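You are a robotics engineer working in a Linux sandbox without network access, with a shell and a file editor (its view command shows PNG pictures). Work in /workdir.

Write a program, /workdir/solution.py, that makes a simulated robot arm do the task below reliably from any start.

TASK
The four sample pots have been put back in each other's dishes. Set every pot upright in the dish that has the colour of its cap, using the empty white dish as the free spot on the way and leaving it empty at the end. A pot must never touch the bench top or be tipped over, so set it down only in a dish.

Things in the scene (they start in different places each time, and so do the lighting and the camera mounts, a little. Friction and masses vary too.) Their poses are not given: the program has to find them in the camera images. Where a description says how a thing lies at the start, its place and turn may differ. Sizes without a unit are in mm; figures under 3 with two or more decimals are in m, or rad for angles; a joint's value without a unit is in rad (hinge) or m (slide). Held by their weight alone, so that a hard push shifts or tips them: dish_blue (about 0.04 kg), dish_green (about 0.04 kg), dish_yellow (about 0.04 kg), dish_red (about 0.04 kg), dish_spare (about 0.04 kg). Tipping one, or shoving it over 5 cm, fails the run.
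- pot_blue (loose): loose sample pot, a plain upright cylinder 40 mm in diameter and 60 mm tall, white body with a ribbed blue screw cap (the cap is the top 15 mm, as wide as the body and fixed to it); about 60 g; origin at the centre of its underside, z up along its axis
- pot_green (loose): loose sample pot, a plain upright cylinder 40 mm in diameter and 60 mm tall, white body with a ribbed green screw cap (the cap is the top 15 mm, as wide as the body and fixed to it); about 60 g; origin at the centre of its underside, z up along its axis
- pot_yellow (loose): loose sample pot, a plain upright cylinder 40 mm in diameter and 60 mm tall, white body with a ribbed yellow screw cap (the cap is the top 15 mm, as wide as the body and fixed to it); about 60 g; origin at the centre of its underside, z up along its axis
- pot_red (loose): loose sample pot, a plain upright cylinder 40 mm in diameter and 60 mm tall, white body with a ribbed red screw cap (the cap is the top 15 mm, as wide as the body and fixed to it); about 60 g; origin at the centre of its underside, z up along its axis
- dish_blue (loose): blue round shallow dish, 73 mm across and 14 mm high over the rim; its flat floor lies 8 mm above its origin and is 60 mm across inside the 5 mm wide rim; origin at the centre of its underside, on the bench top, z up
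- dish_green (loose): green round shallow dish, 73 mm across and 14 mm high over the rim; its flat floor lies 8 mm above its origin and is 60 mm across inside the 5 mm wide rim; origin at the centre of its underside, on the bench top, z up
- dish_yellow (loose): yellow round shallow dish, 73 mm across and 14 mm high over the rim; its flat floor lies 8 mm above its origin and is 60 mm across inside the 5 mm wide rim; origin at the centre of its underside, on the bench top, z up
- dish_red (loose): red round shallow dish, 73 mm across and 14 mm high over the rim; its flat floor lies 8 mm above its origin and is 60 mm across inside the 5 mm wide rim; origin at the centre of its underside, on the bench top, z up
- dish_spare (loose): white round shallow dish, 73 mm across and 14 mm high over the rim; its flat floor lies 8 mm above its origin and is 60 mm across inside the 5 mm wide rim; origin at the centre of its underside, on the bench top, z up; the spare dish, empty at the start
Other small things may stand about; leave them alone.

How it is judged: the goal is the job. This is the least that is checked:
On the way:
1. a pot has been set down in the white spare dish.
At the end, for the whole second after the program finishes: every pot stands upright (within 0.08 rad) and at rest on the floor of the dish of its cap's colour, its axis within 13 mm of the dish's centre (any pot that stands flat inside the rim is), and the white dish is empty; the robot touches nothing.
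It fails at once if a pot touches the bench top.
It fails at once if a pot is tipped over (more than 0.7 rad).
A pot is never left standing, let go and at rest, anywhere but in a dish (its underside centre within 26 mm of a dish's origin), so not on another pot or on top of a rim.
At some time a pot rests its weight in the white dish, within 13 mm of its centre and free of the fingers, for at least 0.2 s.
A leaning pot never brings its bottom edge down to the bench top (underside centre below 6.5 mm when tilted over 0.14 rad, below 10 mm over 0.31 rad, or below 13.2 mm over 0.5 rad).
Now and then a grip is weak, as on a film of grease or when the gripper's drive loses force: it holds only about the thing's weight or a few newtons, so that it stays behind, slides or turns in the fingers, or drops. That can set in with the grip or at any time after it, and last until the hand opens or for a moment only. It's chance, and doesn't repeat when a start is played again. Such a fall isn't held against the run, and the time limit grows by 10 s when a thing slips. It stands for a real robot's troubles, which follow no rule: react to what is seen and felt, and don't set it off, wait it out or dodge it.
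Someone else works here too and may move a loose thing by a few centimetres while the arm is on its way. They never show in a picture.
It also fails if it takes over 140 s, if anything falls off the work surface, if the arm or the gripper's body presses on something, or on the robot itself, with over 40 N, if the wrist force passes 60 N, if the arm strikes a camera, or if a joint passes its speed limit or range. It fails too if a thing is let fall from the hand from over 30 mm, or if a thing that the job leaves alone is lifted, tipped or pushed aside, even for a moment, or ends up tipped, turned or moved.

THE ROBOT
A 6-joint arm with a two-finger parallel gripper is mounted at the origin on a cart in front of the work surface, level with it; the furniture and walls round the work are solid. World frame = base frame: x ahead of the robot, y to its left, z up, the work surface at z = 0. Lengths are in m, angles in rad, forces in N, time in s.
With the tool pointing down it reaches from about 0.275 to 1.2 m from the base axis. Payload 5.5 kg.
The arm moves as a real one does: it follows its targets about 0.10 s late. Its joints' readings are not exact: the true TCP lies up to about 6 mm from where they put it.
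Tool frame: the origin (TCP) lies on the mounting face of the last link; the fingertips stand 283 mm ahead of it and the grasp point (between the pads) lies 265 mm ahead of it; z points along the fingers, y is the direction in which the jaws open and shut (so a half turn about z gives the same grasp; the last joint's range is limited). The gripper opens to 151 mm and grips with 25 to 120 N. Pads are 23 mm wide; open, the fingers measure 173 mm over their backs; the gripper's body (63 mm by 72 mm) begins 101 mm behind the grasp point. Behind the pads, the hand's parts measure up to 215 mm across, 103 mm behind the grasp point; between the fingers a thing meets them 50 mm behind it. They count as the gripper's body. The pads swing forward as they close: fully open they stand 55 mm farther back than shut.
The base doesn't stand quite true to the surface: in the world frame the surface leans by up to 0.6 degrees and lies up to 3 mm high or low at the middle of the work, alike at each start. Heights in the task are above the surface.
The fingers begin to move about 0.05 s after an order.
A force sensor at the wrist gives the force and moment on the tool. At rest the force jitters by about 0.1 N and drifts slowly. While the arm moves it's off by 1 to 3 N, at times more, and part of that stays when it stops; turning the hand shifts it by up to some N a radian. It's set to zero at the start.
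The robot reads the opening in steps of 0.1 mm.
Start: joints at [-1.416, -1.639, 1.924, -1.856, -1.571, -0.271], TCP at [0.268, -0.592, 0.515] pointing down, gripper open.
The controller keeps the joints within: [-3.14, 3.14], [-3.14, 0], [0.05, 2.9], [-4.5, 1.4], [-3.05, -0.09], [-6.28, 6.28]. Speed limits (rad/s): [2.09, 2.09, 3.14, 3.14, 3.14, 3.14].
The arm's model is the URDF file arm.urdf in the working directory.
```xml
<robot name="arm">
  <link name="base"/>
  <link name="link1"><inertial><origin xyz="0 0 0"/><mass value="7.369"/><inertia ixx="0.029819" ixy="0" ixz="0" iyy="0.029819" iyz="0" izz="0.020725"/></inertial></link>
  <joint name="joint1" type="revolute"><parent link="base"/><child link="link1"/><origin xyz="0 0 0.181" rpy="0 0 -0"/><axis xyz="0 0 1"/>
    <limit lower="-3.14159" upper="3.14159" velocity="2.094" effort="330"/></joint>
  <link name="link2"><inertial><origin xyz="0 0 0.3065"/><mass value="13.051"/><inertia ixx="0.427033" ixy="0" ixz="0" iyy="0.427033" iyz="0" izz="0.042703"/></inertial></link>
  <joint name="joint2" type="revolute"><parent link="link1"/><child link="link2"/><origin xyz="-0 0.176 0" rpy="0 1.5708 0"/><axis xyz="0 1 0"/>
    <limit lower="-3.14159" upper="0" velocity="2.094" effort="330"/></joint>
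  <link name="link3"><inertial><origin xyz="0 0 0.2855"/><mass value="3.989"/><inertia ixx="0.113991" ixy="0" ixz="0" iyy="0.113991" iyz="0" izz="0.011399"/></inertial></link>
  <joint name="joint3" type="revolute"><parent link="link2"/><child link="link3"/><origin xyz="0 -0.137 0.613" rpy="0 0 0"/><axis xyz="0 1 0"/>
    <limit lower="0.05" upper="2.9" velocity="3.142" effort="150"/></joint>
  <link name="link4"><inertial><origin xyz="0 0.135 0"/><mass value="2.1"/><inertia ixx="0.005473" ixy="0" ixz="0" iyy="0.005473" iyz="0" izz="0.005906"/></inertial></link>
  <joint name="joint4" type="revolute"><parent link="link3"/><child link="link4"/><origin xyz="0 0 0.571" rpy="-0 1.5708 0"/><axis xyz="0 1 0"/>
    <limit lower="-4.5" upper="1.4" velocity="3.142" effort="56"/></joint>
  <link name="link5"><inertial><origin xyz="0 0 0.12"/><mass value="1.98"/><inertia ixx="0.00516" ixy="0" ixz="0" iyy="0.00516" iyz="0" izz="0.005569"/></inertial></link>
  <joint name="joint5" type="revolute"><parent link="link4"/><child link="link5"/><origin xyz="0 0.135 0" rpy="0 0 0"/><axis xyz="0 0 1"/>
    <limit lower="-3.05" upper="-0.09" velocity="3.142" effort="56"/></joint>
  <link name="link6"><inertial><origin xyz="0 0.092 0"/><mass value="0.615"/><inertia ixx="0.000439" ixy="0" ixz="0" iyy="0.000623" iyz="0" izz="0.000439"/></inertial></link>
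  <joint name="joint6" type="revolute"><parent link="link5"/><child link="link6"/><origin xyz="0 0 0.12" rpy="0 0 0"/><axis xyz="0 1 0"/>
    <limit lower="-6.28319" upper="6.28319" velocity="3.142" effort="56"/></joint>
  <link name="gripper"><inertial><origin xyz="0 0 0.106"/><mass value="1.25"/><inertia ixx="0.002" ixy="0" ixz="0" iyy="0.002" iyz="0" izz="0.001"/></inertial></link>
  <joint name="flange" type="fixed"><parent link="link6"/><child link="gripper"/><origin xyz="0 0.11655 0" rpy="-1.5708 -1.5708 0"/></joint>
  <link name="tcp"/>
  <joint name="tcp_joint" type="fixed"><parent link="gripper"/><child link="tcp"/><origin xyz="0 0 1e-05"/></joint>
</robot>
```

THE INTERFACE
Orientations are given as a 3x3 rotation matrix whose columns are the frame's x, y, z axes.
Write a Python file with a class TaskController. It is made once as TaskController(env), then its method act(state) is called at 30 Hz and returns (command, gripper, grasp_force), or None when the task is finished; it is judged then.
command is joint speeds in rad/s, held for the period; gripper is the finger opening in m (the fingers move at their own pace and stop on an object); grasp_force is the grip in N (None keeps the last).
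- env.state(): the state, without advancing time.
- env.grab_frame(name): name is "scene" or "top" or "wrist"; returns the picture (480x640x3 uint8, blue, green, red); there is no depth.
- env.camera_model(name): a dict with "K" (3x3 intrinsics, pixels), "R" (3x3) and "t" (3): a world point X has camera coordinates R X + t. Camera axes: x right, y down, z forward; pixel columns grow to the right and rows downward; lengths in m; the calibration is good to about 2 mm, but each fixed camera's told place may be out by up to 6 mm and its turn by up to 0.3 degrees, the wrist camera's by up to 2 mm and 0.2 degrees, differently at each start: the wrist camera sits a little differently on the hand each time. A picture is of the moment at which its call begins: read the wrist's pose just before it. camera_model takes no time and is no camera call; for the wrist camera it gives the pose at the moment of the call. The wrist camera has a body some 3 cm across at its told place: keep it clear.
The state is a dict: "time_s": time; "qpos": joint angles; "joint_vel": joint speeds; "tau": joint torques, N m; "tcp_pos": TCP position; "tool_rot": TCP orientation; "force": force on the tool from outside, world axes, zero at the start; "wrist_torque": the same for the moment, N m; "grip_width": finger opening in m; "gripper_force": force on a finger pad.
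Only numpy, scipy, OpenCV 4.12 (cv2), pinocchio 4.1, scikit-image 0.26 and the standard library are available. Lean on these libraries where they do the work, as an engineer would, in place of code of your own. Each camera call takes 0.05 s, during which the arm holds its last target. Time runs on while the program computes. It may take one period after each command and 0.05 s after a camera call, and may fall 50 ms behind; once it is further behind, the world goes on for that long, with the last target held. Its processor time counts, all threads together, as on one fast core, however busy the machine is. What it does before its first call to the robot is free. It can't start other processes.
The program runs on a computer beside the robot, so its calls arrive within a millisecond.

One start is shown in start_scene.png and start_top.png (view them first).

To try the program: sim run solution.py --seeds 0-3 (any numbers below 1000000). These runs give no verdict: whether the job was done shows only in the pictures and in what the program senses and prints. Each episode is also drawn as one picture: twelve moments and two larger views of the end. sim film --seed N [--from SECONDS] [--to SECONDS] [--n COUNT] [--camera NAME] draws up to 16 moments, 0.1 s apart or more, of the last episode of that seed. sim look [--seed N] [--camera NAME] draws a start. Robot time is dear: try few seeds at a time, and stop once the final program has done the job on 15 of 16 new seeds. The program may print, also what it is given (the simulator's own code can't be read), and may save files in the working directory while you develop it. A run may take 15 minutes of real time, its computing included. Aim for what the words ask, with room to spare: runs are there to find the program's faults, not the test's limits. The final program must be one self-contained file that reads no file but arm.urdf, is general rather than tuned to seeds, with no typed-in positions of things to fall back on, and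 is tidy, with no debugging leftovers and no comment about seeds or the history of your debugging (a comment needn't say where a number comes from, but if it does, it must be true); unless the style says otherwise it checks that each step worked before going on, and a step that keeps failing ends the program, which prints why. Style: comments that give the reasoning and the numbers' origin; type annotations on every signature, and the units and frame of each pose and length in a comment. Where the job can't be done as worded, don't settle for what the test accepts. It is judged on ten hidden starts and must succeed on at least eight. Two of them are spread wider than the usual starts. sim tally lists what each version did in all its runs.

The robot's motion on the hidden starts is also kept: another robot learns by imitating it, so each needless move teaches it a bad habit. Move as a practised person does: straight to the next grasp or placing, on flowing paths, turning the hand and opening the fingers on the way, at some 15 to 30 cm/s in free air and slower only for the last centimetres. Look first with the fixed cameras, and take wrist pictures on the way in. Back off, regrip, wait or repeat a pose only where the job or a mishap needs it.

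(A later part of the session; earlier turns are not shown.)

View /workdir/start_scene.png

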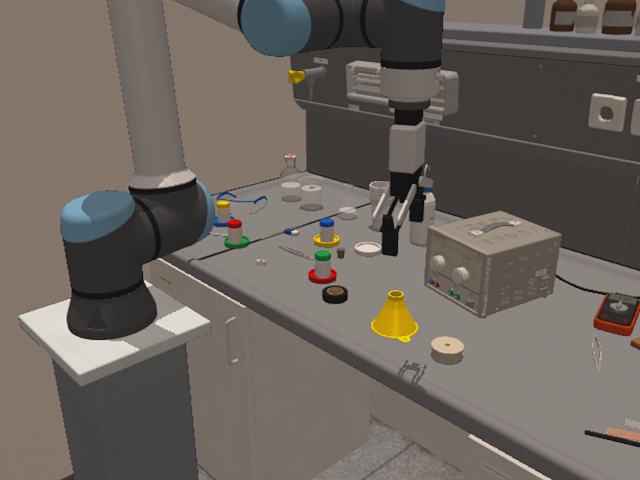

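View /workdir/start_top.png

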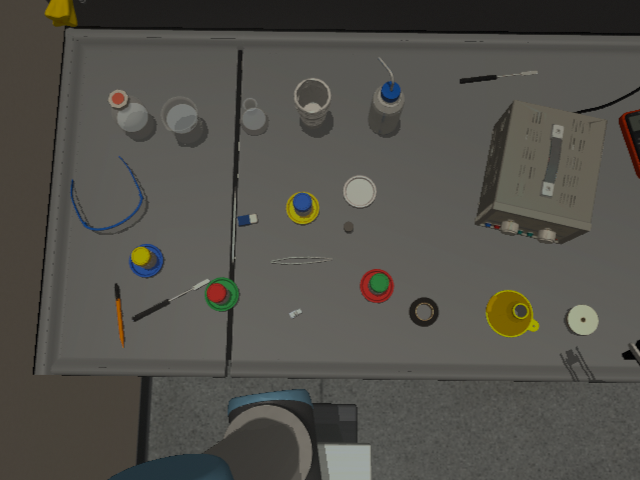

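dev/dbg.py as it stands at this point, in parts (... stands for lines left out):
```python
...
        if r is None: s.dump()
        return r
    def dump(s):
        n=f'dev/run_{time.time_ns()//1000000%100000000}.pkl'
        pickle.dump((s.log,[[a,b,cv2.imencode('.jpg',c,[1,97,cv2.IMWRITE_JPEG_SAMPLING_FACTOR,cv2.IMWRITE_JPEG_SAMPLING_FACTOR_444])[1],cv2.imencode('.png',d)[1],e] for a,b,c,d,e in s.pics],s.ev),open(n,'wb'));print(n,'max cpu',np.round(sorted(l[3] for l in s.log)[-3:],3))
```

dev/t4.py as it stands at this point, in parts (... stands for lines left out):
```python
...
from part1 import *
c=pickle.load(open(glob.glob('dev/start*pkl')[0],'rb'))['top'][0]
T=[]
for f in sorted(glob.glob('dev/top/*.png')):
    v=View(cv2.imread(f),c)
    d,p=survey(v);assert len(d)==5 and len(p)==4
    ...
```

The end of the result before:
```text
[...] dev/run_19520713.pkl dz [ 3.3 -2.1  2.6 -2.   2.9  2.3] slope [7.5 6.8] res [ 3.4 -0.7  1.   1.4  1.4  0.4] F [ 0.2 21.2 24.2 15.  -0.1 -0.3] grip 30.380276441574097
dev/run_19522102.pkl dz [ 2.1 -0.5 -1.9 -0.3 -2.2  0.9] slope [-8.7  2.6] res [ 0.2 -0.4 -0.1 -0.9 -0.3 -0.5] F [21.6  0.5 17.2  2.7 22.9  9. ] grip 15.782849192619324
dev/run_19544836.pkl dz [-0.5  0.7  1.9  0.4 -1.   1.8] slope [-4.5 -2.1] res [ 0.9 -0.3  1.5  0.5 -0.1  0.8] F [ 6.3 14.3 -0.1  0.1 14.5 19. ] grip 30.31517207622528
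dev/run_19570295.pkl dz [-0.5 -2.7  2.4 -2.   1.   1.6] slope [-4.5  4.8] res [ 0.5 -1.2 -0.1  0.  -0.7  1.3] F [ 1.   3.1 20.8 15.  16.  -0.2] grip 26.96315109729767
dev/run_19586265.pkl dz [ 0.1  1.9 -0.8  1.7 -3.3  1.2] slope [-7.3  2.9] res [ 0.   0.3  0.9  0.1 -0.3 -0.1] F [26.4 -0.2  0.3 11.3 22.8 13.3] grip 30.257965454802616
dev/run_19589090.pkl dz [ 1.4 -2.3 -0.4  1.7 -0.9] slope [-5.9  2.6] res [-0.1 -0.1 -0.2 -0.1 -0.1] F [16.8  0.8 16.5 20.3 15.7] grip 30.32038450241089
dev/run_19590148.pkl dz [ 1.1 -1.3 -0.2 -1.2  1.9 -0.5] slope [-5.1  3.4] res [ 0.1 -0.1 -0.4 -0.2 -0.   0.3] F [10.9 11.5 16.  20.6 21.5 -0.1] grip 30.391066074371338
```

```bash
cd /workdir; mkdir -p dev/wr; for s in $(seq 100 149); do f=$(sim look --seed $s --camera wrist | awk '{print $2}'); mv $f dev/wr/$s.png; done; python - <<'E'
import cv2,numpy as np,glob,pickle
r=[(np.median(cv2.imread(f)[10:120,60:180].reshape(-1,3),0).tolist(),f[-7:-4]) for f in glob.glob('dev/wr/*.png')]
r.sort(key=lambda a:min(a[0]));print(r[:4],r[-8:])
d=pickle.load(open(glob.glob('dev/start*pkl')[0],'rb'))
P=[d[n][0]['K']@np.c_[d[n][0]['R'],d[n][0]['t']] for n in('top','scene')]
for n,a,b in [('nozzle',(432,90),(1628,143)),('box',(692,415),(1632,292)),('funnel',(760,688),(1556,460)),('cork',(325,480),(1414,355)),('tape',(516,692),(1402,457)),('cup',(232,150),(1510,188))]:
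  X=cv2.triangulatePoints(*P,np.array([220+a[0]/2.5,30+a[1]/2.5]),np.array([200+(b[0]-1050)/2.5,100+b[1]/2.5]));print(n,(X[:3]/X[3]).ravel().round(3))
log,_,_=pickle.load(open('dev/run_19522102.pkl','rb'))
for k,l in enumerate(log):
  if l[2]<.05 and l[0]['gripper_force']<25 and log[k-1][0]['gripper_force']>25:
    for m in log[k-3:k+4]:print(round(m[0]['time_s'],2),m[0]['gripper_force'],m[0]['grip_width'],m[0]['force'].round(1))
E
```

```text
[([150.0, 172.0, 181.0], '111'), ([153.0, 160.0, 164.0], '146'), ([153.0, 155.0, 157.0], '140'), ([158.0, 176.0, 184.0], '141')] [([195.0, 197.0, 197.0], '130'), ([196.0, 201.0, 203.0], '105'), ([196.0, 198.0, 202.0], '121'), ([202.0, 211.0, 216.0], '139'), ([205.0, 208.0, 210.0], '113'), ([209.0, 216.0, 218.0], '118'), ([210.0, 221.0, 227.0], '114'), ([213.0, 217.0, 215.0], '103')]
nozzle [ 0.866 -0.186  0.211]
box [ 0.623 -0.384  0.155]
funnel [ 0.423 -0.454  0.076]
cork [ 0.602 -0.112  0.022]
tape [ 0.424 -0.27   0.018]
cup [ 0.849 -0.033  0.136]
20.57 30.484179854393005 0.038896 [ 0.7 -0.5 -0.6]
20.6 30.485485196113586 0.038896 [-0.5 -0.  -1.9]
20.63 30.48538327217102 0.038896 [-0.7  0.4 -2.2]
20.67 20.274909138679504 0.039182 [-0.7  0.5 -2.9]
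20.7 17.268328964710236 0.039325 [-0.9 -1.6 -1.5]
20.73 16.189295947551727 0.039325 [-1.  -1.  -0.8]
20.77 15.909691751003265 0.039325 [-1.2 -3.9 -1.2]
```

```bash
cd /workdir; python dev/show.py dev/run_19522102.pkl 20.2 23.6 1 | awk 'NR<22 || NR%3==0' | cut -c1-150
```

```text
20.32 [ 539.1 -186.7   39.5] yaw -1.17 w 45.8
     yellow cap [ 539.  -186.7   68. ] OK [ 538.8 -186.4   60.8] 0.89/0.89 
     blue dish [ 538.9 -185.4   14. ] OK [ 538.7 -185.3   14. ] 0.40/0.40 
20.77 [ 538.9 -184.9   75. ] yaw -1.17 w 39.3
     yellow cap [ 538.8 -184.5   96.2] OK [ 538.1 -184.6   95.5] 0.69/0.67 hold [-0.4 -0.  21.3]
     white dish [585.3 217.3  14. ] -- 
21.22 [550.4 -91.1 128.2] yaw -1.17 w 39.3
     yellow cap [550.3 -90.8 149.2] OK [549.7 -90.9 149. ] 0.69/0.67 hold [-0.4 -0.  21.1]
     white dish [585.3 217.3  14. ] -- [587.7 220.4  14. ] 0.28/0.28 [643.6 165.9  14. ] 0.24/0.90 
21.70 [565.7  43.3 128.1] yaw -1.17 w 39.3
     yellow cap [565.5  43.7 149.2] OK [565.2  43.5 149.5] 0.69/0.69 hold [-0.4 -0.  21.1]
     white dish [585.3 217.3  14. ] -- [657.7 170.   14. ] 0.14/0.75 [657.5 177.   14. ] 0.10/0.72 
22.05 [576.9 140.6 127.6] yaw -1.17 w 39.3
     yellow cap [576.8 141.  148.8] OK [576.1 140.8 148.2] 0.72/0.67 hold [-0.4 -0.  21.2]
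     white dish [585.3 217.3  14. ] -- [642.  180.2  14. ] 0.14/0.72 [511.  242.6  14. ] 0.12/0.28 
22.33 [584.3 204.2 102.6] yaw -1.17 w 39.3
     yellow cap [584.1 204.6 123.5] OK [583.6 204.3 123.6] 0.71/0.67 hold [-0.4 -0.  20.9]
     white dish [585.3 217.3  14. ] OK [585.9 217.6  14. ] 0.51/0.49 [560.4 147.8  14. ] 0.24/1.00 
20.22 [ 539.1 -186.7   39.4] [ 539.1 -186.8   40. ] [-0.1  0.1  0.4] 0.028 61.6 0.0
20.25 [ 539.1 -186.7   39.4] [ 539.1 -186.8   39.8] [-0.1  0.2  0.2] 0.028 56.3 0.0
20.28 [ 539.1 -186.7   39.3] [ 539.1 -186.8   39.7] [-0.1 -0.   0.2] 0.028 51.1 0.0
20.43 [ 539.1 -186.7   41.6] [ 539.3 -186.9   39.7] [-0.6  0.8  5.3] 0.028 38.9 30.7
20.53 [ 539.1 -186.7   52.4] [ 538.8 -186.6   41.2] [-0.6 -0.1 -1.6] 0.028 38.9 30.4
20.63 [ 539.1 -186.4   72.3] [ 538.6 -186.4   49.8] [-0.7  0.4 -2.2] 0.028 38.9 30.5
20.73 [ 540.4 -175.3  102.9] [ 538.7 -185.9   67.2] [-1.  -1.  -0.8] 0.028 39.3 16.2
20.88 [ 543.5 -148.3  121.7] [ 540.9 -174.8  101.4] [-0.9 -3.5 -0.4] 0.028 39.3 15.8
20.98 [ 546.6 -121.1  127.4] [ 543.4 -154.3  117.7] [-1.6  0.5  1.8] 0.028 39.3 15.8
21.08 [549.8 -93.3 128.2] [ 546.4 -128.2  125.8] [ 1.  -0.2  0.9] 0.028 39.3 15.8
21.18 [553.8 -58.6 128.2] [ 549.4 -100.6  128. ] [-0.9 -0.2 -1.2] 0.028 39.3 15.8
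21.33 [557.8 -23.8 128.2] [553.8 -59.6 128.2] [ 0.  -0.9 -1.3] 0.028 39.3 15.8
21.43 [561.    4.  128.2] [557.1 -31.3 128.2] [ 0.4  1.6 -1.3] 0.028 39.3 15.8
21.53 [564.2  31.8 128.2] [560.3  -3.2 128.2] [ 0.3  0.6 -0.4] 0.028 39.3 15.8
21.63 [567.4  59.7 128.2] [563.5  24.7 128.2] [-0.1 -0.7  0. ] 0.028 39.3 15.8
21.78 [572.2 101.4 128.2] [568.3  66.7 128.2] [ 0.1 -1.5  0.4] 0.028 39.3 15.8
21.88 [575.4 129.2 128.1] [571.5  93.6 128.1] [ 0.7 -0.4  0.4] 0.028 39.3 15.8
21.98 [578.6 157.  126.6] [574.7 121.9 128.1] [ 0.4  2.3 -1.5] 0.028 39.3 15.8
22.13 [582.9 194.8 113.1] [579.6 163.8 124.8] [-1.3 -1.9 -0.2] 0.028 39.3 15.8
22.23 [584.4 208.1  99.1] [582.6 187.6 116.2] [-0.4  2.8 -0.1] 0.028 39.3 15.8
22.33 [585.5 216.3  75.4] [584.3 204.2 102.6] [-3.7  1.5  0.4] 0.028 39.3 15.8
22.48 [585.8 217.1  61.1] [585.4 215.   79.7] [ 0.2  1.7 -0.4] 0.028 39.3 15.8
22.58 [586.  217.2  54.8] [585.6 216.8  65. ] [ 0.3  0.2 -2.2] 0.028 39.3 15.8
22.68 [586.  217.2  53.3] [585.4 217.1  56.4] [-0.4  1.  -3. ] 0.028 39.3 15.8
22.78 [586.1 217.2  51.8] [585.7 217.2  53.7] [ 0.3  0.3 -0.4] 0.028 39.3 15.8
22.88 [586.1 217.3  50.3] [585.9 217.2  52.1] [-0.1  0.9 -0.4] 0.028 39.3 15.8
22.98 [586.1 217.3  48.8] [586.  217.2  50.6] [-0.2  0.6 -0.2] 0.028 39.3 15.8
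23.08 [586.1 217.3  47.3] [586.  217.3  49.2] [-0.1 -0.2 -0.4] 0.028 39.3 15.8
23.18 [586.1 217.3  45.8] [586.  217.3  47.7] [-0.4 -0.4 -0.7] 0.028 39.3 15.8
23.28 [586.1 217.3  44.3] [586.  217.3  46.2] [ 0.1  0.  -0.6] 0.028 39.3 15.8
23.38 [586.1 217.3  42.8] [586.  217.3  44.7] [-0.5  0.  -0.4] 0.028 39.3 15.8
23.48 [586.1 217.3  41.3] [586.  217.3  43.2] [-0.1  0.2 -0.3] 0.028 39.3 15.8
23.58 [586.1 217.3  39.8] [586.  217.3  41.7] [-0.2  0.  -0. ] 0.028 39.3 15.8
```

```bash
cd /workdir; python - <<'E'
s=open('solution.py').read()
def rep(a,b):
    global s
    assert s.count(a)==1,(a,s.count(a))
    s=s.replace(a,b)
# --- vision
rep('''guess: Array, height_doubt: float) -> Optional[Sighting]:
    """Fit a disc's silhouette to the edges within a few mm of where guess (m, world) puts it.

    The height follows from the apparent size, held to the guess by height_doubt (m).
    """''','''guess: Array, free_height: bool) -> Optional[Sighting]:
    """Fit a disc's silhouette to the edges within a few mm of where guess (m, world) puts it.

    The apparent size tells the height only to some mm, so the guess's is kept unless free_height.
    """''')
i=s.index("        # Raising the disc moves");j=s.index("    return Sighting(top,")
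s=s[:i]+'''        # How far each edge point moves outward as the disc moves along x, y and z.
        sight = outline[rays] - view.eye
        spread = -np.sum(NORMALS[rays] * sight[:, :2], axis=1) / sight[:, 2]
        design = np.column_stack([NORMALS[rays], spread])[:, :unknowns]
        fit = least_squares(lambda move: design @ move - offset, np.zeros(unknowns), lambda move: design.copy(),
                            loss="cauchy", f_scale=pixel, x_scale=0.001, max_nfev=10)
        top[:unknowns] += fit.x
    on_outline = np.abs(fit.fun) < max(0.0012, pixel)
'''+s[j:]
rep("    top = guess.copy()\n","    top = guess.copy()\n    unknowns = 3 if free_height else 2\n")
rep('''reach: float, height_doubt: float,
               tries: int) -> list[Sighting]:''','''reach: float, tries: int = 3,
               free_height: bool = False) -> list[Sighting]:''')
rep("start, height_doubt))","start, free_height))")
i=s.index("# The told heights are good");j=s.index("def pot_corners")
s=s[:i]+s[j:]
s=s.replace("KNOWN_HEIGHT, 3)","3)").replace("KNOWN_HEIGHT, 1)","1)").replace("KNOWN_HEIGHT, 6)","6)").replace("reach, 3)","reach)")
rep("DISH_PLAY = 0.010 ","CAP_HEIGHT = DISH_FLOOR + POT_HEIGHT\nDISH_PLAY = 0.010 ")
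rep('''        excess = blue - np.maximum(red, green)''','''        excess = blue - (red + green) / 2  # overexposed, this blue turns towards cyan''')
rep('''low = 0.25 if colour in ("yellow", "red") else 0.14''','''low = {"yellow": 0.25, "red": 0.25, "green": 0.14, "blue": 0.18}[colour]''')
i=s.index("        # Whatever covers less than");j=s.index("# ----",i)
s=s[:i]+'''        _, labels, stats, _ = cv2.connectedComponentsWithStats(patches)
        size = (patches > 0) * np.sqrt(stats[labels, cv2.CC_STAT_AREA]) * self.STEP
        self.distances = {least: cv2.distanceTransform((size < least).astype(np.uint8), cv2.DIST_L2, 3) * self.STEP
                          for least in (self.SMALL, self.LARGE)}

    def room(self, points: Array, least: float) -> Array:
        """Distance (m) from each point (x, y in m, world) to the nearest thing of size least (SMALL or LARGE)."""
        distance = self.distances[least]
        cells = np.clip(np.round((points - self.corner[:2]) / self.STEP).astype(int), 0, len(distance) - 1)
        return distance[cells[..., 1], cells[..., 0]] - 0.012  # the top camera's 6 mm and 0.3 degrees


'''+s[j:]
rep('''    STEP = 0.002  # m a cell, about one pixel of the top camera
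''','''    STEP = 0.002  # m a cell, about one pixel of the top camera
    # One picture does not show heights, so a thing's size (m, the root of its area) stands in for its height.
    SMALL = 0.04  # from this size on it may reach up to the fingers of a hand that grips a pot
    LARGE = 0.08  # and from this size on, to a travelling hand
''')
# --- legs
rep('''height: float, creep: float = 0.0) -> None:
        """Poses are in m and rad, world. The leg crosses at height (m) and ends with creep (m) at touching speed."""''','''height: float, bow: float = 0.0) -> None:
        """Poses are in m and rad, world. The leg crosses at height (m), bowed to its left by bow (m)."""''')
rep('''            halves.append(np.vstack([end[:3], (1 - u) ** 2 * before + 2 * u * (1 - u) * corner + u ** 2 * after]))
        points = np.vstack([halves[0], halves[1][::-1]])
''','''            halves.append(np.vstack([end[:3], (1 - u) ** 2 * before + 2 * u * (1 - u) * corner + u ** 2 * after,
                                     after + u * (corner + direction / 2 - after)]))
        points = np.vstack([halves[0], halves[1][::-1]])
        if bow:
            points[:, :2] = bowed_line(start, goal, bow, np.linalg.norm(points[:, :2] - start[:2], axis=1) / span)
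''')
rep('''class Leg:''','''def bowed_line(start: Array, goal: Array, bow: float, shares: Array) -> Array:
    """Points (x, y in m, world) at these shares of the way from start to goal, bowed left by bow (m) midway."""
    across = goal[:2] - start[:2]
    left = np.array([-across[1], across[0]]) / np.linalg.norm(across)
    return start[:2] + np.outer(shares, across) + np.outer(4 * shares * (1 - shares) * bow, left)


class Leg:''')
rep('''        self.creep = creep
        self.goal = goal.copy()
''','''        self.goal = goal.copy()
        self.creep = 0.0       # m at the end that are taken at touching speed
''')
rep('''                         np.sqrt(TOUCH_SPEED ** 2 + 2 * ACCELERATION * max(self.left - self.creep, 0.0)))
''','''                         TOUCH_SPEED + 10.0 * max(self.left - self.creep, 0.0) if self.creep else np.inf)
''')
i=s.index("GRIP_DEPTH = ")
s=s[:i]+'''GRASP_HEIGHT = 0.046   # m, grasp point: above a pot's middle, with the fingertips 30 mm over the bench
TRAVEL_HEIGHT = 0.128  # m, grasp point: a carried pot passes 22 mm over the other caps
SEARCH_HEIGHT = 0.23   # m, grasp point: from here the wrist camera overlooks a wide patch
OPEN_WIDTH = 0.068     # m: 14 mm to either side of a pot
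CLEAR_WIDTH = 0.048    # m: the pads are off the pot
EMPTY_WIDTH = 0.034    # m: below this the fingers hold no pot
SHUT_WIDTH = 0.028     # m: well inside a pot's 40 mm
GRIP_FORCE = 30.0      # N: ample for 60 g
FIRM_FORCE = 21.0      # N: a sound grip reads 27 N or more on the pad (measured)
TOUCH_FORCE = 6.0      # N: twice the force sensor's usual error while the arm moves
SEARCH_REACH = 0.075   # m: how far a thing may have been moved, with the top camera's error
ATTEMPTS = 4           # at one step, before giving up

Move = tuple[str, str]  # a pot and the dish it goes to


class GiveUp(Exception):
    """A step keeps failing."""


class Carry(Enum):
    """How carrying a pot ended."""
    DOWN = auto()    # it rests on the floor of the dish
    LOST = auto()    # it has left the fingers
    WEAK = auto()    # the grip is giving way, and the dish it came from is the nearest safe place
    HIDDEN = auto()  # the dish is not to be seen
    MISSED = auto()  # it is not over the dish's floor, or was stopped above it


class Lean:
    """The bench's slope as the arm feels it, learnt from the heights at which pots touch down."""

    def __init__(self) -> None:
        self.slope = np.zeros(2)                  # m per m along world x and y
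        self.covariance = 0.006 ** 2 * np.eye(2)  # 0.6 degrees are 0.010; the arm's own errors add a little

    def predict(self, step: Array) -> tuple[float, float]:
        """How much higher (m) the bench is after a step (x, y in m, world), and by how much (m) that may be out."""
        return float(self.slope @ step), 0.002 + 2.2 * float(np.sqrt(step @ self.covariance @ step))

    def learn(self, step: Array, rise: float) -> None:
        """Kalman update with a rise (m) felt, to about 0.5 mm, after a step (x, y in m, world)."""
        gain = self.covariance @ step / (step @ self.covariance @ step + 0.0005 ** 2)
        self.slope += gain * (rise - self.slope @ step)
        self.covariance -= np.outer(gain, step @ self.covariance)


class Approach:
    """A leg that ends at a thing, steered by wrist pictures taken on the way.

    The hand passes the gate, the last point from which it can still move sideways freely, only if
    the latest picture showed the thing and the leg is on course for it. Otherwise it waits there.
    """

    def __init__(self, leg: Leg, gate: float, extra_stations: list[float]) -> None:
        """The gate and the stations, where pictures are taken, are in m before the leg's end."""
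        self.leg = leg
        self.gate = gate
        last = gate + 0.03  # early enough to brake for the gate
        earlier = [last + gap for gap in (0.07, 0.17, 0.30, 0.43) if last + gap < leg.length - 0.08]
        self.stations = [last, *earlier, *extra_stations]
        self.seen = False
        self.misses = 0  # pictures from close by that did not show the thing

    @property
    def inside(self) -> bool:
        """Whether the hand is so far past the gate that it must rise before it moves sideways."""
        return self.leg.left < self.gate - 0.012

    @property
    def arrived(self) -> bool:
        return self.seen and self.leg.stop_short == 0.0 and self.leg.at_rest

    def wants_picture(self) -> bool:
        """Open or shut the gate, and tell whether a picture is due. To be called once a period."""
        self.leg.stop_short = 0.0 if self.seen and (self.leg.off_course < 0.004 or self.inside) else self.gate
        ahead = [station for station in self.stations if station < self.leg.left]
        due = len(ahead) < len(self.stations) or (self.leg.at_rest and not self.seen)
        self.stations = ahead
        return due

    def note(self, seen: bool) -> None:
        """Record whether the latest picture showed the thing."""
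        self.seen = seen
        self.misses = 0 if seen else self.misses + int(self.leg.left < self.gate + 0.035)


'''+s[s.index("def shortest_plan"):s.index("class TaskController")]+'''class TaskController:
    """Runs the job as one generator, which act advances by a period at a time."""

    def __init__(self, env: Any) -> None:
        self.env = env
        self.arm = Arm()
        self.lean = Lean()
        self.state: dict[str, Any] = {}
        self.width = OPEN_WIDTH                    # m, as ordered
        self.dishes: dict[str, Array] = {}         # m, world
        self.pots: dict[str, Array] = {}           # m, world; for a held pot, where it was picked up
        self.homes: dict[str, Optional[str]] = {}  # the dish in which each pot stands
        self.clutter: Optional[Clutter] = None
        self.yaw = 0.0           # rad, world; with the camera on the far side, it sees both ways along the bench
        self.hold = np.zeros(3)  # m: the held pot from the grasp point, in world axes turned by the hand's yaw
        self.slide = 0.0         # m by which the held pot has slid down since it was gripped
        self.job = self._job()

    def act(self, state: dict[str, Any]) -> Optional[tuple[Array, float, float]]:
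        """Joint speeds (rad/s), finger opening (m) and grip (N) for the next period, or None at the end."""
        self.state = state
        try:
            speeds = next(self.job, None)
        except GiveUp as reason:
            self._report(f"giving up: {reason}")
            return None
        return None if speeds is None else (speeds, self.width, GRIP_FORCE)

    def _report(self, event: str) -> None:
        print(f"{self.state['time_s']:5.1f} s: {event}")

    # ---- the steps

    def _job(self) -> Steps:
        """Make the first move of the shortest plan, and plan again from what came of it."""
        self.arm.start_at(self.state)
        yield from self._survey()
        failures = 0
        while moves := shortest_plan(self.arm.pose, self.pots, self.homes, self.dishes)[1]:
            pot, dish = moves[0]
            if (yield from self._pick(pot)) and (yield from self._place(pot, dish)):
                self._report(f"the {pot} pot stands in the {dish} dish")
                failures = 0
            else:
                failures += 1
                if failures >= ATTEMPTS:
                    yield from self._withdraw()
                    raise GiveUp(f"the {pot} pot could not be brought to the {dish} dish in {failures} attempts")
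        yield from self._withdraw()
        self._report("every pot stands in the dish of its colour")

    def _survey(self) -> Steps:
        """Find the dishes, the pots and the clutter with the top camera, while the arm is out of its way."""
        for _ in range(ATTEMPTS):
            view = View(self.env.grab_frame("top"), self.env.camera_model("top"))
            self.dishes, self.pots = survey(view)
            self.homes = {pot: self._dish_under(pot, 2 * DISH_PLAY) for pot in self.pots}
            if len(self.dishes) == len(DISHES) and len(set(self.homes.values()) - {None}) == len(COLOURS):
                self.clutter = Clutter(view, self.dishes, self.pots)
                return
            yield np.zeros(6)
        raise GiveUp(f"the top camera shows only the dishes {list(self.dishes)} and the pots {self.homes}")

    def _pick(self, pot: str) -> Steps:
        """Go to a pot and grip it. Returns whether it is held."""
        def goal() -> Array:
            """The grasp pose (m and rad, world)."""
            return np.array([*self.pots[pot][:2], GRASP_HEIGHT, self.yaw])

        gate = CAP_HEIGHT + TIP_REACH - GRASP_REACH - GRASP_HEIGHT + 0.010  # fingertips 10 mm or more over the cap
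        self._choose_yaw(self.pots[pot], pot)
        leg = self._leg_to(goal(), gate)
        approach = Approach(leg, gate, [0.012])
        # The fingers take 0.2 s to reach the pot, so they may set off while the arm covers its last 5 mm.
        while not (approach.arrived and (self._distance_to(leg.goal) < 0.005 or not self._moving())):
            if not approach.wants_picture():
                yield self.arm.speeds_to(leg.advance(PERIOD))
                continue
            view = yield from self._look_in_passing(leg)
            approach.note(self._see_pot(view, pot))
            moved = float(np.linalg.norm(self.pots[pot][:2] - leg.goal[:2]))
            if approach.misses > 2 or (approach.inside and moved > 0.008):
                self._report(f"the {pot} pot is not where it was expected")
                yield from self._stop(leg)
                if not approach.seen:
                    yield from self._search_pot(pot)
                return False
            if moved > 0.02:
                self._choose_yaw(self.pots[pot], pot)
            leg.goal = goal()
            yield self._catch_up(leg)
        return (yield from self._grip(pot))

    def _grip(self, pot: str) -> Steps:
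        """Close the fingers on a pot and note how it sits in them. Returns whether it is firmly held."""
        self.width = SHUT_WIDTH
        deadline = self.state["time_s"] + 0.7  # s, thrice what closing takes
        while self.state["time_s"] < deadline and self.state["grip_width"] > CLEAR_WIDTH:
            yield np.zeros(6)
        self._see_pot(self._look(), pot, 0.015)
        pose = hand_pose(self.state)
        self.hold = turned(self.pots[pot] - pose[:3], -pose[3]) * [1.0, 0.0, 1.0]  # the pads centre it along y
        self.slide = 0.0
        while self.state["time_s"] < deadline and self.state["gripper_force"] < FIRM_FORCE:
            yield np.zeros(6)
        width, force = self.state["grip_width"], self.state["gripper_force"]
        if EMPTY_WIDTH < width < CLEAR_WIDTH and force >= FIRM_FORCE:
            return True
        self._report(f"no firm grip on the {pot} pot: {force:.0f} N at {1000 * width:.0f} mm")
        yield from self._open()
        return False

    def _place(self, pot: str, dish: str) -> Steps:
        """Bring the held pot to a dish, or failing that let it stand safely. Returns whether it got there."""
        source, self.homes[pot] = self.homes[pot], None
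        target = dish
        for _ in range(ATTEMPTS):
            outcome = yield from self._carry(pot, target, source)
            if outcome is Carry.DOWN:
                yield from self._release(pot)
                return self.homes[pot] == dish
            if outcome is Carry.LOST:
                self._report(f"the {pot} pot has slipped out of the fingers")
                yield from self._open()
                yield from self._search_pot(pot)
                return self.homes[pot] == dish
            if outcome is Carry.WEAK:
                self._report(f"the grip on the {pot} pot is weak; setting it back to grip it anew")
                target = source
            elif outcome is Carry.HIDDEN:
                self._report(f"the {target} dish is not where it was expected")
                yield from self._search_dish(target, pot)
            else:
                self._report(f"the {pot} pot did not come down on the floor of the {target} dish")
        raise GiveUp(f"the {pot} pot could not be set down in the {target} dish in {ATTEMPTS} attempts")

    def _carry(self, pot: str, dish: str, source: Optional[str]) -> Steps:
        """Carry the held pot, which came from the dish source, until it rests in a dish. Returns a Carry."""
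        step = (self.dishes[dish] - self.pots[pot])[:2]  # m, world
        rise, doubt = self.lean.predict(step)
        if source is None:
            doubt += DISH_HEIGHT - DISH_FLOOR  # it may have stood on a rim
        overshoot = doubt + 0.003  # m: the leg ends this far below the expected floor, unless touch ends it first

        def goal() -> Array:
            """The pose (m and rad, world) at the leg's end."""
            cap = np.append(self.dishes[dish][:2], CAP_HEIGHT + rise - overshoot)
            return np.append(cap - turned(self.hold, self.yaw), self.yaw)

        gate = overshoot + DISH_HEIGHT - DISH_FLOOR + 0.015  # the pot 15 mm over the rim
        self._choose_yaw(self.dishes[dish], pot)
        leg = self._leg_to(goal(), gate)
        # Two more pictures: whether the pot came along, and whether the dish is still there at the last moment.
        approach = Approach(leg, gate, [leg.length - 0.035, overshoot + doubt + 0.006])
        forces = deque([self.state["force"][2]], maxlen=12)  # N, upward; their median follows the sensor's drift
        touched = backed = False
        while not touched and not (approach.arrived and not self._moving()):
            if self.state["grip_width"] < EMPTY_WIDTH:
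                self._note_let_go(pot)
                yield from self._stop(leg)
                return Carry.LOST
            if (self.slide > 0.005 or self.state["gripper_force"] < FIRM_FORCE) and self._way_back_is_shorter(source, dish):
                yield from self._stop(leg)
                return Carry.WEAK
            leg.creep = overshoot + doubt + 0.25 * abs(self.slide)  # a slide is not measured exactly
            touched = leg.left < gate and self.state["force"][2] - np.median(forces) > TOUCH_FORCE
            forces.append(self.state["force"][2])
            if touched:
                # The target runs ahead of the arm; taking it back ends the push.
                yield self.arm.speeds_to(np.append(hand_pose(self.state)[:3], self.arm.pose[3]))
            elif not approach.wants_picture():
                yield self.arm.speeds_to(leg.advance(PERIOD))
            else:
                view = yield from self._look_in_passing(leg)
                self._see_held(view, pot)
                approach.note(self._see_dish(view, dish))
                if approach.misses and not backed and view.share_in_sight(self.dishes[dish], DISHES[dish]) > 0.35:
                    # It has left its place, and the only spot nearby that is out of sight is behind the pot.
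                    self.dishes[dish] = self.dishes[dish] - turned(np.array([0.03, 0.0, 0.0]), self.yaw)
                    backed = True
                moved = float(np.linalg.norm((goal() - leg.goal)[:2]))
                if approach.misses > 2 or (approach.inside and moved > 0.006):
                    yield from self._stop(leg)
                    return Carry.HIDDEN if approach.misses > 2 else Carry.MISSED
                if approach.seen and moved > 0.02:
                    self._choose_yaw(self.dishes[dish], pot)
                leg.goal = goal()
                yield self._catch_up(leg)
        # A weak grip lets the pot ride up unfelt, so it is the picture that decides whether it is down.
        view = self._look()
        self._see_held(view, pot)
        self._see_dish(view, dish)
        cap = self._held_top()
        if (np.linalg.norm(cap[:2] - self.dishes[dish][:2]) > DISH_PLAY - 0.002
                or cap[2] - CAP_HEIGHT - rise > doubt + 0.004 + 0.25 * abs(self.slide)):
            return Carry.MISSED
        if touched and source is not None and self.slide == 0.0:
            self.lean.learn(step, cap[2] - CAP_HEIGHT)
        return Carry.DOWN

    def _way_back_is_shorter(self, source: Optional[str], dish: str) -> bool:
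        """Whether the held pot would be safe sooner in the dish it came from than in the one it is bound for."""
        if source in (None, dish):
            return False
        back, onward = (self._distance_to(self.dishes[name][:2]) for name in (source, dish))
        return back < 0.02 or back + 0.15 < onward  # stopping and turning back costs about 0.15 m of travel

    def _release(self, pot: str) -> Steps:
        """Let go of a pot that has been set down, and see in which dish it stands."""
        self._note_let_go(pot)
        yield from self._open()
        if self._see_pot(self._look(), pot, 0.015):
            self.homes[pot] = self._dish_under(pot, DISH_PLAY + 0.001)
        else:
            yield from self._search_pot(pot)

    def _open(self) -> Steps:
        """Open the fingers, and wait just until they are clear of a pot."""
        self.width = OPEN_WIDTH
        deadline = self.state["time_s"] + 1.5
        while self.state["grip_width"] < CLEAR_WIDTH:
            if self.state["time_s"] > deadline:
                raise GiveUp("the fingers do not open")
            yield np.zeros(6)

    def _withdraw(self) -> Steps:
        """Lift the open hand clear of the pots."""
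        pose = self.arm.pose
        yield from self._go(np.array([pose[0], pose[1], max(pose[2], TRAVEL_HEIGHT), pose[3]]))

    # ---- looking for what is not where it should be

    def _viewpoints(self, place: Array) -> list[Array]:
        """Hand poses (m and rad, world) that show place (m, world) and its surroundings past the fingers."""
        yaw = self.arm.pose[3]
        return [np.append(np.append(place[:2], SEARCH_HEIGHT) - turned(np.array([back, 0.0, 0.0]), yaw), yaw)
                for back in (0.03, 0.11)]

    def _search_pot(self, pot: str) -> Steps:
        """Find a pot that has slipped or been moved: from where the hand is, or else from higher up."""
        for viewpoint in [None, *self._viewpoints(self.pots[pot])]:
            if viewpoint is not None:
                yield from self._go(viewpoint)
            for _ in range(10):  # a pot that has just fallen may still be rocking
                before = self.pots[pot]
                view = self._look()
                if not self._see_pot(view, pot, 2 * SEARCH_REACH):
                    break
                yield np.zeros(6)
                if np.linalg.norm(self.pots[pot] - before) < 0.001:
                    for dish, top in list(self.dishes.items()):
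                        if np.linalg.norm(top[:2] - before[:2]) < SEARCH_REACH:
                            self._see_dish(view, dish)
                            yield np.zeros(6)
                    self.homes[pot] = self._dish_under(pot, DISH_PLAY + 0.001)
                    return
        raise GiveUp(f"the {pot} pot is nowhere to be seen standing upright")

    def _search_dish(self, dish: str, pot: str) -> Steps:
        """Find a dish that has been moved out of sight, with a pot in the hand."""
        for viewpoint in self._viewpoints(self.dishes[dish]):
            yield from self._go(viewpoint)
            view = self._look()
            self._see_held(view, pot)
            if self._see_dish(view, dish, 2 * SEARCH_REACH):
                return
        raise GiveUp(f"the {dish} dish is nowhere to be seen")

    # ---- the wrist camera

    def _look(self) -> View:
        """A wrist picture of the present moment."""
        self.state = self.env.state()
        camera = self.env.camera_model("wrist")
        view = View(self.env.grab_frame("wrist"), camera)
        for body in hand_bodies(self.state):
            view.hide(body)
        return view

    def _look_in_passing(self, leg: Leg) -> Steps:
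        """Returns a wrist picture taken without a halt; the next period must be a _catch_up too."""
        yield self._catch_up(leg)
        return self._look()

    def _catch_up(self, leg: Leg) -> Array:
        """Joint speeds (rad/s) for the period before or after a picture: each makes up for half of its hold."""
        return self.arm.speeds_to(leg.advance(PERIOD + PICTURE_TIME / 2))

    def _see_pot(self, view: View, pot: str, reach: float = SEARCH_REACH) -> bool:
        """Measure a standing pot within reach (m) of its known place, and its dish, which moves with it."""
        gap = min(np.linalg.norm(top[:2] - self.pots[pot][:2]) for top in self.dishes.values())
        on_bench = self.homes[pot] is None and gap > DISHES[pot].radius + POT_RADIUS - 0.005
        guess = np.append(self.pots[pot][:2], POT_HEIGHT if on_bench else CAP_HEIGHT)
        # Against the dish of its own colour a cap shows only the edge that borders the pot's white body.
        own_dish_near = np.linalg.norm(self.dishes[pot][:2] - guess[:2]) < 0.03
        top = locate(view, pot, CAP, guess, reach, 0.35 if own_dish_near else 0.55)
        if top is None:
            return False
        view.hide(pot_corners(top, 0.001))
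        dish = self.homes[pot]
        if dish is not None and not self._see_dish(view, dish):
            self.dishes[dish] = self.dishes[dish] + np.append((top - self.pots[pot])[:2], 0.0)
        self.pots[pot] = top
        return True

    def _see_dish(self, view: View, dish: str, reach: float = SEARCH_REACH) -> bool:
        """Measure a dish within reach (m) of its known place."""
        # Shadows' borders can pass for part of a white rim, but not for a coloured one.
        top = locate(view, dish, DISHES[dish], self.dishes[dish], reach, 0.7 if dish == SPARE else 0.55)
        if top is not None:
            self.dishes[dish] = top
        return top is not None

    def _see_held(self, view: View, pot: str) -> None:
        """Measure how far the held pot has slid along the fingers, and mask it in the view."""
        for lower in (0.0, 0.012, 0.024):  # m; the pot is out of the fingers after 38 mm
            top = locate(view, pot, CAP, self._held_top() - [0.0, 0.0, lower], 0.012, 0.7, free_height=True)
            if top is not None:
                # The camera sees the cap aslant, so the direction to it tells its height better than its size.
                pose = hand_pose(self.state)
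                eye, sight = turned(view.eye - pose[:3], -pose[3]), turned(top - view.eye, -pose[3])
                drop = self.hold[2] - (eye[2] + sight[2] * (self.hold[0] - eye[0]) / sight[0])
                if abs(drop) > 0.0025:  # less may be the measurement's error
                    self.hold[2] -= drop
                    self.slide += drop
                break
        view.hide(pot_corners(self._held_top(), 0.002))

    def _held_top(self) -> Array:
        """The position (m, world) of the held pot."""
        pose = hand_pose(self.state)
        return pose[:3] + turned(self.hold, pose[3])

    def _note_let_go(self, pot: str) -> None:
        """Remember that a pot leaves the hand here."""
        self.pots[pot] = np.append(self._held_top()[:2], CAP_HEIGHT)

    def _dish_under(self, pot: str, tolerance: float) -> Optional[str]:
        """The dish whose centre is within tolerance (m) of a pot's axis."""
        gaps = {dish: float(np.linalg.norm(top[:2] - self.pots[pot][:2])) for dish, top in self.dishes.items()}
        nearest = min(gaps, key=gaps.__getitem__)
        return nearest if gaps[nearest] < tolerance else None

    # ---- legs

    def _choose_yaw(self, place: Array, pot: str) -> None:
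        """Change the yaw no more than is needed to leave the open hand room round a pot at place (m, world)."""
        if self._distance_to(place[:2]) < 0.02 and self.arm.pose[2] < CAP_HEIGHT + 0.02:
            self.yaw = float(self.arm.pose[3])  # the hand is down there already
            return
        turns = np.radians(np.arange(-90, 91, 5))
        # Corners of the fingers' linkages, seen from above (m, tool frame); they stand 33 mm outside the pads.
        corners = np.array([[x, side * (OPEN_WIDTH / 2 + y)] for x in (-0.02, 0.02) for y in (0.0, 0.033)
                            for side in (-1, 1)])
        rotations = Rotation.from_euler("z", self.yaw + turns[:, None]).as_matrix()[:, :2, :2]
        points = place[:2] + corners @ rotations.transpose(0, 2, 1)
        room = self.clutter.room(points, Clutter.SMALL)
        for other, top in self.pots.items():
            if other != pot:
                room = np.minimum(room, np.linalg.norm(points - top[:2], axis=2) - POT_RADIUS)
        # Up to 20 mm of room, each further mm is worth a turn of 0.2 rad.
        cost = np.abs(turns) + 200.0 * np.maximum(0.020 - room.min(axis=1), 0.0)
        self.yaw += float(turns[np.argmin(cost)])

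    def _leg_to(self, goal: Array, gate: float) -> Leg:
        """A leg to goal (m and rad, world) that rises no more than it must; gate is in m above the goal."""
        start = self.arm.pose
        span = float(np.linalg.norm(goal[:2] - start[:2]))
        if span < 0.004:
            return Leg(start, goal, 0.0)
        if span < 0.045:  # too near for another pot to stand between
            return Leg(start, goal, goal[2] + gate + 0.01)
        if start[2] >= SEARCH_HEIGHT:
            return Leg(start, goal, start[2])
        # Bow round a large thing beside the way, until the hand's 67 mm half width has the room it has at the ends.
        bows = np.linspace(-0.06, 0.06, 13)
        room = np.array([self.clutter.room(bowed_line(start, goal, bow, np.linspace(0.0, 1.0, 21)), Clutter.LARGE)
                         for bow in bows])
        wanted = min(0.075, room[0, 0], room[0, -1])
        cost = np.abs(bows) + 5.0 * np.maximum(wanted - room.min(axis=1), 0.0)
        return Leg(start, goal, TRAVEL_HEIGHT, float(bows[np.argmin(cost)]))

    def _distance_to(self, place: Array) -> float:
        """How far (m) the grasp point is from place (m, world): (x, y) for the level distance, or (x, y, z, ...)."""
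        axes = min(len(place), 3)
        return float(np.linalg.norm(hand_pose(self.state)[:axes] - place[:axes]))

    def _moving(self) -> bool:
        return bool(np.max(np.abs(self.state["joint_vel"])) > 0.008)  # rad/s, some 5 mm/s at the hand

    def _go(self, goal: Array) -> Steps:
        """Move to a pose (m and rad, world) in free air."""
        leg = Leg(self.arm.pose, goal, TRAVEL_HEIGHT)
        while not leg.at_rest or self._moving():
            yield self.arm.speeds_to(leg.advance(PERIOD))

    def _stop(self, leg: Leg) -> Steps:
        """Brake along the leg."""
        leg.stop_short = leg.length
        while leg.speed > 0.0:
            yield self.arm.speeds_to(leg.advance(PERIOD))
'''
rep('''def pot_corners(''','''def locate(view: View, colour: str, disc: Disc, guess: Array, reach: float, agreement: float,
           free_height: bool = False) -> Optional[Array]:
    """The position (m, world) of the disc within reach (m) of guess, or None if none can be trusted.

    At least the share agreement of the outline that is in sight must fit, and a third of a circle in all.
    """
    for sighting in find_discs(view, colour, disc, guess, reach, free_height=free_height):
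        if sighting.support > max(0.3, agreement * sighting.visible):
            return sighting.top
    return None


def pot_corners(''')
rep("from dataclasses import dataclass\n","from collections import deque\nfrom dataclasses import dataclass\nfrom enum import Enum, auto\n")
open('solution.py','w').write(s)
E
cat > dev/dbg.py <<'E'
import sys,pickle,time,os
sys.path.insert(0,'/workdir')
import numpy as np, cv2
import solution as S
CUR=[None]
_find,_loc=S.find_discs,S.locate
LAST=[None]
def find(*a,**k):
    LAST[0]=_find(*a,**k);return LAST[0]
def loc(view,colour,disc,guess,reach,ag,free_height=False):
    ok=_loc(view,colour,disc,guess,reach,ag,free_height);s=CUR[0]
    s.pics[-1][4].append((colour,disc.radius,disc.thickness,guess.copy(),float(free_height),[(x.top,x.support,x.visible) for x in LAST[0]],ok,s.hold.copy()))
    return ok
S.find_discs,S.locate=find,loc
class TaskController(S.TaskController):
    def __init__(s,env):
        super().__init__(env); s.log=[]; s.pics=[]; s.ev=[]; CUR[0]=s
    def _look(s):
        c=s.env.camera_model('wrist'); v=super()._look(); s.pics.append([s.state,c,v.image,v.free,[]]); return v
    def _report(s,e):
        s.ev.append((s.state['time_s'],e)); super()._report(e)
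    def tamper(s,st,r): return r
    def act(s,st):
        t=time.process_time()
        try: r=super().act(st)
        except Exception:
            s.dump();raise
        s.log.append((st,s.arm.pose.copy(),s.width,time.process_time()-t))
        if r is None: s.dump();return None
        return s.tamper(st,r)
    def dump(s):
        n=f'dev/run_{time.time_ns()//1000000%100000000}.pkl'
        pickle.dump((s.log,[[a,b,cv2.imencode('.jpg',c,[1,95,cv2.IMWRITE_JPEG_SAMPLING_FACTOR,cv2.IMWRITE_JPEG_SAMPLING_FACTOR_444])[1],cv2.imencode('.png',d)[1],e] for a,b,c,d,e in s.pics],s.ev),open(n,'wb'));print(n,'max cpu',np.round(sorted(l[3] for l in s.log)[-3:],3))
E
cat > dev/t5.py <<'E'
import pickle,sys,glob;sys.path.insert(0,'.')
from solution import *
c=pickle.load(open(glob.glob('dev/start*pkl')[0],'rb'))['top'][0]
bows=[];near=[];turn=[]
for f in sorted(glob.glob('dev/top/*.png')):
    v=View(cv2.imread(f),c);d,p=survey(v)
    if len(d)!=5 or len(p)!=4:print(f,d.keys(),p.keys());continue
    t=TaskController(None);t.dishes,t.pots=d,p;t.clutter=Clutter(v,d,p)
    near.append(min(t.clutter.room(x[:2],Clutter.LARGE) for x in d.values())+.012)
    for a,b in itertools.combinations(d.values(),2):
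        t.arm.pose=np.array([*a[:2],.046,0]);l=t._leg_to(np.array([*b[:2],.046,0]),.05)
        e=(b-a)[:2]/np.linalg.norm(b-a);bw=np.abs((l.path[:,:2]-a[:2])@[e[1],-e[0]]).max()
        if bw>.001:bows.append((f[8:10],round(float(bw),3),a[:2].round(2).tolist(),b[:2].round(2).tolist()))
print(np.sort(near)[:10].round(3),len(bows),*bows,sep='\n')
E
python dev/t5.py; mkdir -p dev/old; mv dev/run_* dev/old; sim run dev/dbg.py --seeds 9,13,14,15 | grep -v "pot stands in the .* dish$"
```

```text
[0.051 0.069 0.071 0.072 0.08  0.081 0.082 0.082 0.082 0.083]
7
('11', 0.02, [0.67, -0.02], [0.37, 0.22])
('11', 0.03, [0.59, -0.22], [0.37, 0.22])
('11', 0.06, [0.4, -0.14], [0.37, 0.22])
('11', 0.01, [0.37, 0.22], [0.51, 0.13])
('25', 0.06, [0.51, 0.16], [0.55, -0.29])
('25', 0.06, [0.55, -0.29], [0.43, -0.12])
('26', 0.01, [0.41, 0.19], [0.46, -0.12])
seed 9: ran (28.32 s, 0.37 s of it while the program computed)
  peaks (forces smoothed over 0.04 s; joint_speed as a share of its limit): {'wrist_N': 16.75, 'joint_speed': 0.36}; upsets: ['dish_spare was moved 22 mm at 4.4 s']
  printed:
     26.9 s: every pot stands in the dish of its colour
    dev/run_20050644.pkl max cpu [0.02  0.021 0.251]
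seed 13: ran (25.17 s, 0.37 s of it while the program computed)
  peaks (forces smoothed over 0.04 s; joint_speed as a share of its limit): {'wrist_N': 19.17, 'joint_speed': 0.34}; upsets: ['dish_spare was moved 32 mm at 4.2 s']
  printed:
     23.8 s: every pot stands in the dish of its colour
    dev/run_20025968.pkl max cpu [0.024 0.026 0.267]
seed 14: ran (27.45 s, 0.38 s of it while the program computed)
  peaks (forces smoothed over 0.04 s; joint_speed as a share of its limit): {'wrist_N': 15.98, 'joint_speed': 0.39}
  printed:
     26.0 s: every pot stands in the dish of its colour
    dev/run_20024748.pkl max cpu [0.024 0.026 0.262]
seed 15: ran (31.95 s, 0.38 s of it while the program computed)
  peaks (forces smoothed over 0.04 s; joint_speed as a share of its limit): {'wrist_N': 17.75, 'joint_speed': 0.31}
  printed:
     30.5 s: every pot stands in the dish of its colour
    dev/run_20061094.pkl max cpu [0.022 0.023 0.258]
seed 9 drawn, picture: /workdir/pics/film_22_9.png
seed 13 drawn, picture: /workdir/pics/film_22_13.png
seed 14 drawn, picture: /workdir/pics/film_22_14.png
seed 15 drawn, picture: /workdir/pics/film_22_15.png
4 run
```

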